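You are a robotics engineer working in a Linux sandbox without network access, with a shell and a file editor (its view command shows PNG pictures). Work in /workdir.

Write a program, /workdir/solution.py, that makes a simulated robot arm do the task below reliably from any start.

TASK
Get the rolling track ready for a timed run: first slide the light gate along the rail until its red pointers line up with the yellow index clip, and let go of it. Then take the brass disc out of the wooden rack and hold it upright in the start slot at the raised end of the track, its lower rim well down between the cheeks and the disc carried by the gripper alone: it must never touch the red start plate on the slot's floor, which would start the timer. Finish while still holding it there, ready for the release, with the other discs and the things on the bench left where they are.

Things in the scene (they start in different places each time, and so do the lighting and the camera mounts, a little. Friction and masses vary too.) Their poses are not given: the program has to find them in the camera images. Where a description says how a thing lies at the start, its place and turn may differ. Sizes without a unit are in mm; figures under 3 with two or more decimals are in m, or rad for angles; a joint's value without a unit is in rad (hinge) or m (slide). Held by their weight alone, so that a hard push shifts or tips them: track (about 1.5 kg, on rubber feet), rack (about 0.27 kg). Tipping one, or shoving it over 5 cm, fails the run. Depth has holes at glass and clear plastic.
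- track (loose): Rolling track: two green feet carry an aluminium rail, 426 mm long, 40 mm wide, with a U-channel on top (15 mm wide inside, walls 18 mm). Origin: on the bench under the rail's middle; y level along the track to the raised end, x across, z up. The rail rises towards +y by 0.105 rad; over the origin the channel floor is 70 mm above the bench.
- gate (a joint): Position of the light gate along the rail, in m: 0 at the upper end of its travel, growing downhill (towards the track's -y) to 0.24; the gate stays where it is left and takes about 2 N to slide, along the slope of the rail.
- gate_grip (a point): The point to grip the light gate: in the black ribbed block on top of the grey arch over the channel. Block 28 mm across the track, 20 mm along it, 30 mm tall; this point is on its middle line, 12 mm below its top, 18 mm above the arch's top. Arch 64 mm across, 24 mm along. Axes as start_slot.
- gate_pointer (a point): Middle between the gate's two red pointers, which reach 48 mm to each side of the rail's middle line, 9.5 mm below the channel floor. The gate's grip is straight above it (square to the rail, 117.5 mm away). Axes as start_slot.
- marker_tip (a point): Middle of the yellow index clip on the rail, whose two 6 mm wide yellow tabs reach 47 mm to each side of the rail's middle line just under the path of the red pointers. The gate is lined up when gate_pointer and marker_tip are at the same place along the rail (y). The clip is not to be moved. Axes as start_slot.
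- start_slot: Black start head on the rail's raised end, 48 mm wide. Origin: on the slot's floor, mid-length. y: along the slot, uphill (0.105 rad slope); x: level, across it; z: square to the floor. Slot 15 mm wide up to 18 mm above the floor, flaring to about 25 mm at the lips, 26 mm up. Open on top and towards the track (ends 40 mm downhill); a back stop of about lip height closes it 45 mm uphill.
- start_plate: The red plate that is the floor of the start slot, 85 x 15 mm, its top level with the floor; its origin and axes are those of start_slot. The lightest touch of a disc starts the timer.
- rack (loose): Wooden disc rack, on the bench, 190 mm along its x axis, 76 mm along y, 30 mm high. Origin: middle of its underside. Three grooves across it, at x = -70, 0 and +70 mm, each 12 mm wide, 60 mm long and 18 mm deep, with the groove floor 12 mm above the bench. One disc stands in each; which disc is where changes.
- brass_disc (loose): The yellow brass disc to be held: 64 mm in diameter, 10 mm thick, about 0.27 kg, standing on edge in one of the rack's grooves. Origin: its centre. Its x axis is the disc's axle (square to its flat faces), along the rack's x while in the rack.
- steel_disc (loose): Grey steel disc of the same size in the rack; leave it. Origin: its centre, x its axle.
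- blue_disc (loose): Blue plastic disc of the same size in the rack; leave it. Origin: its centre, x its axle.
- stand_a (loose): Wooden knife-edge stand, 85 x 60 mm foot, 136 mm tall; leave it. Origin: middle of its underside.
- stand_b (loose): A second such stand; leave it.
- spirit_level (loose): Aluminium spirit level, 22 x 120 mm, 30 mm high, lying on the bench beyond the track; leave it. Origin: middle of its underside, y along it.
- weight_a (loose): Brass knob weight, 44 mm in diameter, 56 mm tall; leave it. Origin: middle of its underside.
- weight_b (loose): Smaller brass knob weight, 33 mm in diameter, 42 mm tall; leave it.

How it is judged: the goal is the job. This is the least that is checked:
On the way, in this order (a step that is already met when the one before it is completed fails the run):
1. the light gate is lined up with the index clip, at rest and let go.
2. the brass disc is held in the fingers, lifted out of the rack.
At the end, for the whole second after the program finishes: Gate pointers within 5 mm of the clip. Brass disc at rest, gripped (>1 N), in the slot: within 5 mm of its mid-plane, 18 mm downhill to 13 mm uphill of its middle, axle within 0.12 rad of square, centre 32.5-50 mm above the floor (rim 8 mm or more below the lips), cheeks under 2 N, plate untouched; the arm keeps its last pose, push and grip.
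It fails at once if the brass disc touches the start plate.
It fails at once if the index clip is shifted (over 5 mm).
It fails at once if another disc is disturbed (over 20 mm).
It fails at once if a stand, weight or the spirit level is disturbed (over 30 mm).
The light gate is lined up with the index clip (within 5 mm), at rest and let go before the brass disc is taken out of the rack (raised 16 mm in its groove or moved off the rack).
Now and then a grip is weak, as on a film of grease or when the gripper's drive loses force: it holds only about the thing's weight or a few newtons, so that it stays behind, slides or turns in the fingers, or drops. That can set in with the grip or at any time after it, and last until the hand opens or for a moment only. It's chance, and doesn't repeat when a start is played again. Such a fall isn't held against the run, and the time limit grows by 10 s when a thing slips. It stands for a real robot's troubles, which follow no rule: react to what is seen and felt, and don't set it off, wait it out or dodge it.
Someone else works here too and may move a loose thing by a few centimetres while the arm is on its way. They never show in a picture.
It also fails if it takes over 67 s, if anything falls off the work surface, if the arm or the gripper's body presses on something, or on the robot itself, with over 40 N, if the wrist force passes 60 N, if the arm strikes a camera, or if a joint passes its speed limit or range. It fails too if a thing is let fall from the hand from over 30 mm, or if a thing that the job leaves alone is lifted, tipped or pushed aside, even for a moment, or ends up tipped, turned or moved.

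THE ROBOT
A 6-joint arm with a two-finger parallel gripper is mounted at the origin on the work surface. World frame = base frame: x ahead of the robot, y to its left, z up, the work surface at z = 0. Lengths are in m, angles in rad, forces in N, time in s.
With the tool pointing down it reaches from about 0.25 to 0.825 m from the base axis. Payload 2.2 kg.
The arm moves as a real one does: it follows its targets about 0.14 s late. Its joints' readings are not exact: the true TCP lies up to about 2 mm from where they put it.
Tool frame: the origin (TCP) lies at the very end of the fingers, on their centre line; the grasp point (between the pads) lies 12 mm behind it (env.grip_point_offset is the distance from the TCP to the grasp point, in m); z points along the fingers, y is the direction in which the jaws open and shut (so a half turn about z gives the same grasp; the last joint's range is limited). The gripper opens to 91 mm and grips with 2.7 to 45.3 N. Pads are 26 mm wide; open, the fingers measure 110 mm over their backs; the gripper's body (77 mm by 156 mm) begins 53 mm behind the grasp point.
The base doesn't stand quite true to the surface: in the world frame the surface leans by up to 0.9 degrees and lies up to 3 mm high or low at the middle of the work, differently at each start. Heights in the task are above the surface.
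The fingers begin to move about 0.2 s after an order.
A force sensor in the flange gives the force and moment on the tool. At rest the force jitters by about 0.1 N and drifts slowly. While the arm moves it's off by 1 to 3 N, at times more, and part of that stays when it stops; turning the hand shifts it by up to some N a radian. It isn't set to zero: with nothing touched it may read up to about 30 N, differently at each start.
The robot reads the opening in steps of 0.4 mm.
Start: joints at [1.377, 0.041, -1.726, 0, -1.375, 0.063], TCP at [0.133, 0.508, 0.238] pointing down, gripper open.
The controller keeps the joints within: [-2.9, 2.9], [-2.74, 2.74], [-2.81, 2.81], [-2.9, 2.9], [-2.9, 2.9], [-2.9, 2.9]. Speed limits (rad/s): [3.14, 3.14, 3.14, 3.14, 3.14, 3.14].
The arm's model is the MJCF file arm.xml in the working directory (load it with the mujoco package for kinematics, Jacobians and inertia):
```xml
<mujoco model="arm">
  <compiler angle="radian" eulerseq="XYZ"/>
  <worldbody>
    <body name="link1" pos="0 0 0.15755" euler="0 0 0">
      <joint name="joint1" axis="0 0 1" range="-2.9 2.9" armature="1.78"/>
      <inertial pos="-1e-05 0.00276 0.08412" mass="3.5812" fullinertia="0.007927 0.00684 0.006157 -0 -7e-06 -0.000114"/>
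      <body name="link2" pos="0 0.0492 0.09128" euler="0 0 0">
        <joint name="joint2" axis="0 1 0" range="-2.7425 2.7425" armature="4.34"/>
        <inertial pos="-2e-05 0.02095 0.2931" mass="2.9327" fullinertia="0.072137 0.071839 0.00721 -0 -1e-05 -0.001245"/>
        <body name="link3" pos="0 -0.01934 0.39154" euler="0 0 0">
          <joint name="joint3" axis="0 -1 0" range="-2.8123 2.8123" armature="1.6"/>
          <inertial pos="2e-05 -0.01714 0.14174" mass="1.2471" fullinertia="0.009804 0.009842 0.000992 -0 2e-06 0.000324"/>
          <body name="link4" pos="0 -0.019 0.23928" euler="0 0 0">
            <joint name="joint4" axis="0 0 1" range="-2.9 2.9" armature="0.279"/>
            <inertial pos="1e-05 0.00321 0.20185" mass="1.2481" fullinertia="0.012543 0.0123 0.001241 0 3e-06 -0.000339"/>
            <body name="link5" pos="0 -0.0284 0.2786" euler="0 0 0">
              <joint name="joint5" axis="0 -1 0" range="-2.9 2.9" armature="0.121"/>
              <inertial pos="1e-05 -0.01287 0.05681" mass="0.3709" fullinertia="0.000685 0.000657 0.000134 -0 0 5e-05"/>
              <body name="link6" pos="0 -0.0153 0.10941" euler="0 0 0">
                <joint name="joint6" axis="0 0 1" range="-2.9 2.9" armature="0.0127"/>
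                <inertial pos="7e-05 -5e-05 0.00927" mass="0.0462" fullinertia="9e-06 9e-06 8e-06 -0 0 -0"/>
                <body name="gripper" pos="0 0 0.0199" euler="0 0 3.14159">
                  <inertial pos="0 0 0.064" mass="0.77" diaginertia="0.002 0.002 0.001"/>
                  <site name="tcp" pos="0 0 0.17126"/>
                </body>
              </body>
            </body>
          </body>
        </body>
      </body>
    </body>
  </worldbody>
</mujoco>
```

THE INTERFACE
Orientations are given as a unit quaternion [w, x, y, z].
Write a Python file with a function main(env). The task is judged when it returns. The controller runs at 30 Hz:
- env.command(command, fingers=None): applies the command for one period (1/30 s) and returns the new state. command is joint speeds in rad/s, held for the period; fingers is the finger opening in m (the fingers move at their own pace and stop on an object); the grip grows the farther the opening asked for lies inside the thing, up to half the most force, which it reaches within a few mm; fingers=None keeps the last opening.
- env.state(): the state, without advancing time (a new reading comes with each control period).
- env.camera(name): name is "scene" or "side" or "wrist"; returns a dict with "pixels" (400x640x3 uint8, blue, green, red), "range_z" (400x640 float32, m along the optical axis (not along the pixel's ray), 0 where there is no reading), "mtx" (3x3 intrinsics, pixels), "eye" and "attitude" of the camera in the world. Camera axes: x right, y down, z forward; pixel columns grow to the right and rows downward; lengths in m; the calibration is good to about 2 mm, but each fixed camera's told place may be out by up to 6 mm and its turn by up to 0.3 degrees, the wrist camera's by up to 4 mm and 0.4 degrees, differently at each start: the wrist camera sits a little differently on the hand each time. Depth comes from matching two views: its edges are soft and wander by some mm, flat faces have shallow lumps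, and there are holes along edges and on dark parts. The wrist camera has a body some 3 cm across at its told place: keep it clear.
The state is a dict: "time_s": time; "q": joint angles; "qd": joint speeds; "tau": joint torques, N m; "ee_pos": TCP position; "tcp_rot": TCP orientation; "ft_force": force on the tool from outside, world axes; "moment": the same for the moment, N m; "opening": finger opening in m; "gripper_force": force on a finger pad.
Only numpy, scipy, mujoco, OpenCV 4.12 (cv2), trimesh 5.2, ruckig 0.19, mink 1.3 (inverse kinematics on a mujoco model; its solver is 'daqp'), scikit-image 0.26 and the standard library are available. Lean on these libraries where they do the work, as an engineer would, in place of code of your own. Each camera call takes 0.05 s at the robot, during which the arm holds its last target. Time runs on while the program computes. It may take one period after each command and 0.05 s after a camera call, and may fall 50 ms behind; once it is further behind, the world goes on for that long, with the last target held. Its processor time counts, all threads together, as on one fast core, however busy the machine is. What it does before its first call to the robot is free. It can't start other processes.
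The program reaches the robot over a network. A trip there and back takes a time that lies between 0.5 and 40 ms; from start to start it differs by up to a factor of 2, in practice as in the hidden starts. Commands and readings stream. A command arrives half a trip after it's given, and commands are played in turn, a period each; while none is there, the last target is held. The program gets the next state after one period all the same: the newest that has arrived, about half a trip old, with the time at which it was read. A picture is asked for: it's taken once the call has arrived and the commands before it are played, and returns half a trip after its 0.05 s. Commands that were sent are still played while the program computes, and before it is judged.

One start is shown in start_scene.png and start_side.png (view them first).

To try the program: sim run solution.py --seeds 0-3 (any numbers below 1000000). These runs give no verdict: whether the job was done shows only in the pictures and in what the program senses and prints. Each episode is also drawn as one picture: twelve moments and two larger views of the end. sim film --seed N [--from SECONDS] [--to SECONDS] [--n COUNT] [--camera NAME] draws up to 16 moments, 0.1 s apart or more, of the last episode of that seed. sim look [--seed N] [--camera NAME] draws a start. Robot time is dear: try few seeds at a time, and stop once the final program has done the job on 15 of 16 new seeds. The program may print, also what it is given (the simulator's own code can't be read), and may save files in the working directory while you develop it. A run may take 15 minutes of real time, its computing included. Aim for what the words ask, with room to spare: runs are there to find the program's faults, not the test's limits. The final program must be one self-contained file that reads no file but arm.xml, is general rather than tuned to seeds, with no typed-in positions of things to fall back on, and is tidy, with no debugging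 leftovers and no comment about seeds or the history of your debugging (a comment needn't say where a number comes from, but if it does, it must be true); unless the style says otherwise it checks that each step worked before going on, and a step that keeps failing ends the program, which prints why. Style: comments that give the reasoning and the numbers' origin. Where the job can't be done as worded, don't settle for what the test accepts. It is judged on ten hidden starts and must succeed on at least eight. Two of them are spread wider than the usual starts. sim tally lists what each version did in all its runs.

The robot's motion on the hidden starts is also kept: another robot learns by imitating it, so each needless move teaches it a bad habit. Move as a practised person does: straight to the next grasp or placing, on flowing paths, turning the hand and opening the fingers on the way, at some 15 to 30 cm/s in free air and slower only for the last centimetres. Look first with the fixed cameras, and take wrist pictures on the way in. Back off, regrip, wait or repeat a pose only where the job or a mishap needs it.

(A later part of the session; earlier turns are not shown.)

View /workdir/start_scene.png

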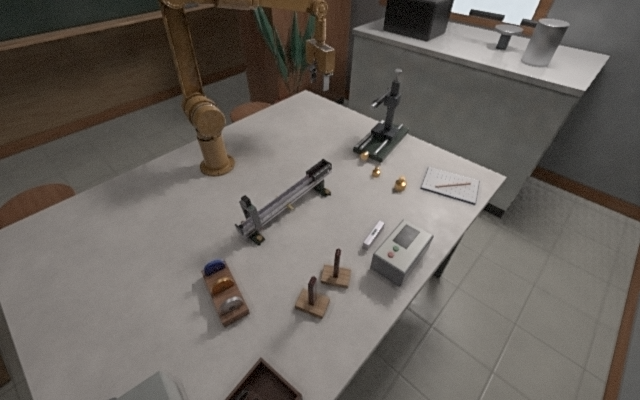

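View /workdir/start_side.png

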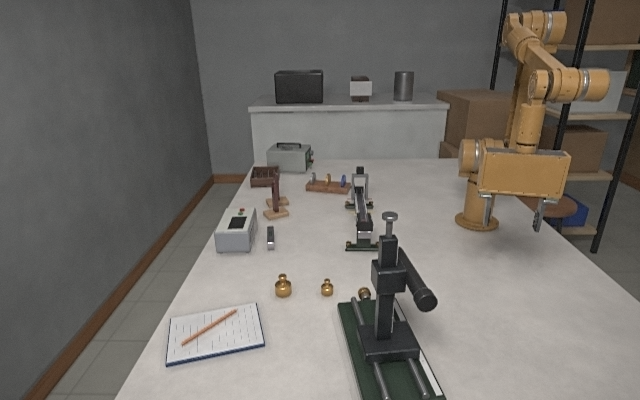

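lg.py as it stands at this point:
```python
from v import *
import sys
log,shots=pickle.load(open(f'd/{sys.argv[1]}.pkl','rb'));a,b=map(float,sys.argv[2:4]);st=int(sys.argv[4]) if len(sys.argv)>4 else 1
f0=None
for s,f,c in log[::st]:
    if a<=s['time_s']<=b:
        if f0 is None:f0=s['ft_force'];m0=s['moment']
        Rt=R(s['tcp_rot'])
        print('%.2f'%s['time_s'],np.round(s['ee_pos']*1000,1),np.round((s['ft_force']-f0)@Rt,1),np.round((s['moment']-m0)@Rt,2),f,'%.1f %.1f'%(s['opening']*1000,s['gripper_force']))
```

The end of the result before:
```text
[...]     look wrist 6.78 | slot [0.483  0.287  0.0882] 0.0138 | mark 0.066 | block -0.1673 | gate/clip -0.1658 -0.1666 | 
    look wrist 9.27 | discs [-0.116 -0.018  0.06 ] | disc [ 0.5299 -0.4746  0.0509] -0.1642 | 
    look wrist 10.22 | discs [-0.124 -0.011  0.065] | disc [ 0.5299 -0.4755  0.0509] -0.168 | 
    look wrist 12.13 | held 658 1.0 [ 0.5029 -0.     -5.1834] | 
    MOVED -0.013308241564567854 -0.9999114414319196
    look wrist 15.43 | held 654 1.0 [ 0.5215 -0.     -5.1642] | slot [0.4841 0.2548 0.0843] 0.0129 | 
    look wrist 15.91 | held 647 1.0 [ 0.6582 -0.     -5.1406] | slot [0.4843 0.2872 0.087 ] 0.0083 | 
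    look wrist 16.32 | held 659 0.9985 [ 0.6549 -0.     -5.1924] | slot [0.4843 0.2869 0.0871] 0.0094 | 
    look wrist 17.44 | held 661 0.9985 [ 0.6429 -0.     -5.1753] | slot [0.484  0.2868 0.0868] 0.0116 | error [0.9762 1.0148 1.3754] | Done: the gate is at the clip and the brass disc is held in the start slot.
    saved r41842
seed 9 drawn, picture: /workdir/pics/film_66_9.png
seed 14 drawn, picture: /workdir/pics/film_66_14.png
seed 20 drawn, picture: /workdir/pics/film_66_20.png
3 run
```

```bash
cd /workdir; python lg.py r50360 4.4 7.7 3
```

```text
4.47 [ 498.  -124.6  158.2] [0. 0. 0.] [0. 0. 0.] 0.0199 41.3 0.0
4.58 [ 498.2 -124.4  157.2] [ 0.  -0.  -0.4] [-0.01 -0.01 -0.  ] 0.0199 30.6 0.0
4.67 [ 498.1 -123.9  156.8] [-0.5  2.4 -1.8] [-0.48 -0.02 -0.01] 0.0199 21.8 1.2
4.78 [ 498.  -123.3  156.3] [-0.2  1.9 -2.4] [-0.43  0.03  0.01] 0.0199 20.2 1.1
4.88 [ 498.  -122.8  156.1] [-0.8  1.9 -5.4] [-0.45 -0.11  0.02] 0.0199 19.8 4.6
4.97 [ 498.  -122.5  156.1] [-1.8  2.2 -4.1] [-0.47 -0.23  0.03] 0.0199 19.8 4.6
5.08 [ 497.7 -121.2  156.3] [ 0.5  2.7 -3.8] [-0.5   0.1  -0.01] 0.0199 19.8 4.5
5.17 [ 496.9 -116.4  156.8] [ 1.5  3.3 -2.6] [-0.57  0.32 -0.06] 0.0199 19.8 4.7
5.28 [ 495.6 -107.4  157.7] [ 1.5  3.6 -0.2] [-0.6   0.39 -0.04] 0.0199 19.8 4.6
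5.38 [493.7 -95.  159. ] [2.9 4.5 2.4] [-0.6   0.59 -0.06] 0.0199 19.8 4.8
5.47 [491.5 -81.5 160.3] [1.8 4.1 3.2] [-0.58  0.6  -0.  ] 0.0199 19.8 4.9
5.58 [489.3 -67.9 161.7] [3.2 3.3 5.4] [-0.6   0.39  0.06] 0.0199 19.8 5.1
5.67 [487.1 -54.4 163.1] [1.8 3.4 6.6] [-0.58  0.35  0.07] 0.0199 19.8 5.2
5.78 [484.9 -40.8 164.4] [0.1 3.1 7.7] [-0.57  0.14  0.09] 0.0199 19.8 5.3
5.88 [482.9 -27.2 166. ] [-0.3  1.7  9.1] [-0.57  0.04  0.08] 0.0199 19.8 5.5
5.97 [481.2 -13.6 167.9] [-0.9  3.1  9. ] [-0.57 -0.01  0.05] 0.0199 19.8 6.0
6.08 [479.4  -0.6 169.6] [-0.3  2.7  9. ] [-0.55 -0.01  0.05] 0.0199 19.8 6.6
6.17 [478.    9.8 170.9] [ 0.6  1.6 10.8] [-0.55 -0.01  0.06] 0.0199 20.2 7.2
6.28 [477.2  15.8 171.6] [-0.9  1.4 10.8] [-0.53  0.    0.05] 0.0199 20.2 7.4
6.38 [476.8  17.9 171.9] [-0.8  2.6 11.3] [-0.55  0.05  0.01] 0.0199 20.2 7.6
6.53 [476.7  18.1 172. ] [-0.2  2.6 11.6] [-0.53  0.07 -0.  ] 0.0199 20.2 7.6
6.62 [476.6  18.2 172. ] [-0.5  2.2 11.8] [-0.49  0.08 -0.01] 0.0199 20.2 7.6
6.72 [476.5  18.2 172.1] [-0.6  2.4 12. ] [-0.53  0.06 -0.  ] 0.0199 20.2 7.8
6.83 [476.6  18.7 172.3] [-1.   3.1 12.1] [-0.59  0.   -0.  ] 0.0199 20.2 8.2
6.92 [476.5  19.5 172.6] [-1.   3.1 11.8] [-0.6  -0.03 -0.03] 0.0199 20.2 8.4
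7.03 [476.5  20.1 172.7] [-1.3  2.6 11.8] [-0.59 -0.05 -0.01] 0.0199 20.2 8.6
7.12 [476.5  20.4 172.8] [-1.4  3.  12. ] [-0.58 -0.05 -0.02] 0.0199 20.2 8.6
7.28 [476.5  20.4 172.8] [-1.2  3.3 12. ] [-0.57 -0.06 -0.01] 0.048 20.2 8.6
7.38 [476.5  20.4 172.8] [-1.3  3.1 12.1] [-0.58 -0.05 -0.02] 0.048 20.2 8.6
7.47 [476.8  20.6 173.8] [-1.   0.2  0.8] [ 0.   -0.02 -0.01] 0.048 27.0 0.0
7.58 [476.8  20.7 174. ] [-0.7  0.2  1. ] [-0.01  0.01 -0.01] 0.048 37.7 0.0
7.67 [475.7  20.7 174.2] [-0.8  0.4  1.2] [-0.02  0.02 -0.03] 0.048 46.4 0.0
```

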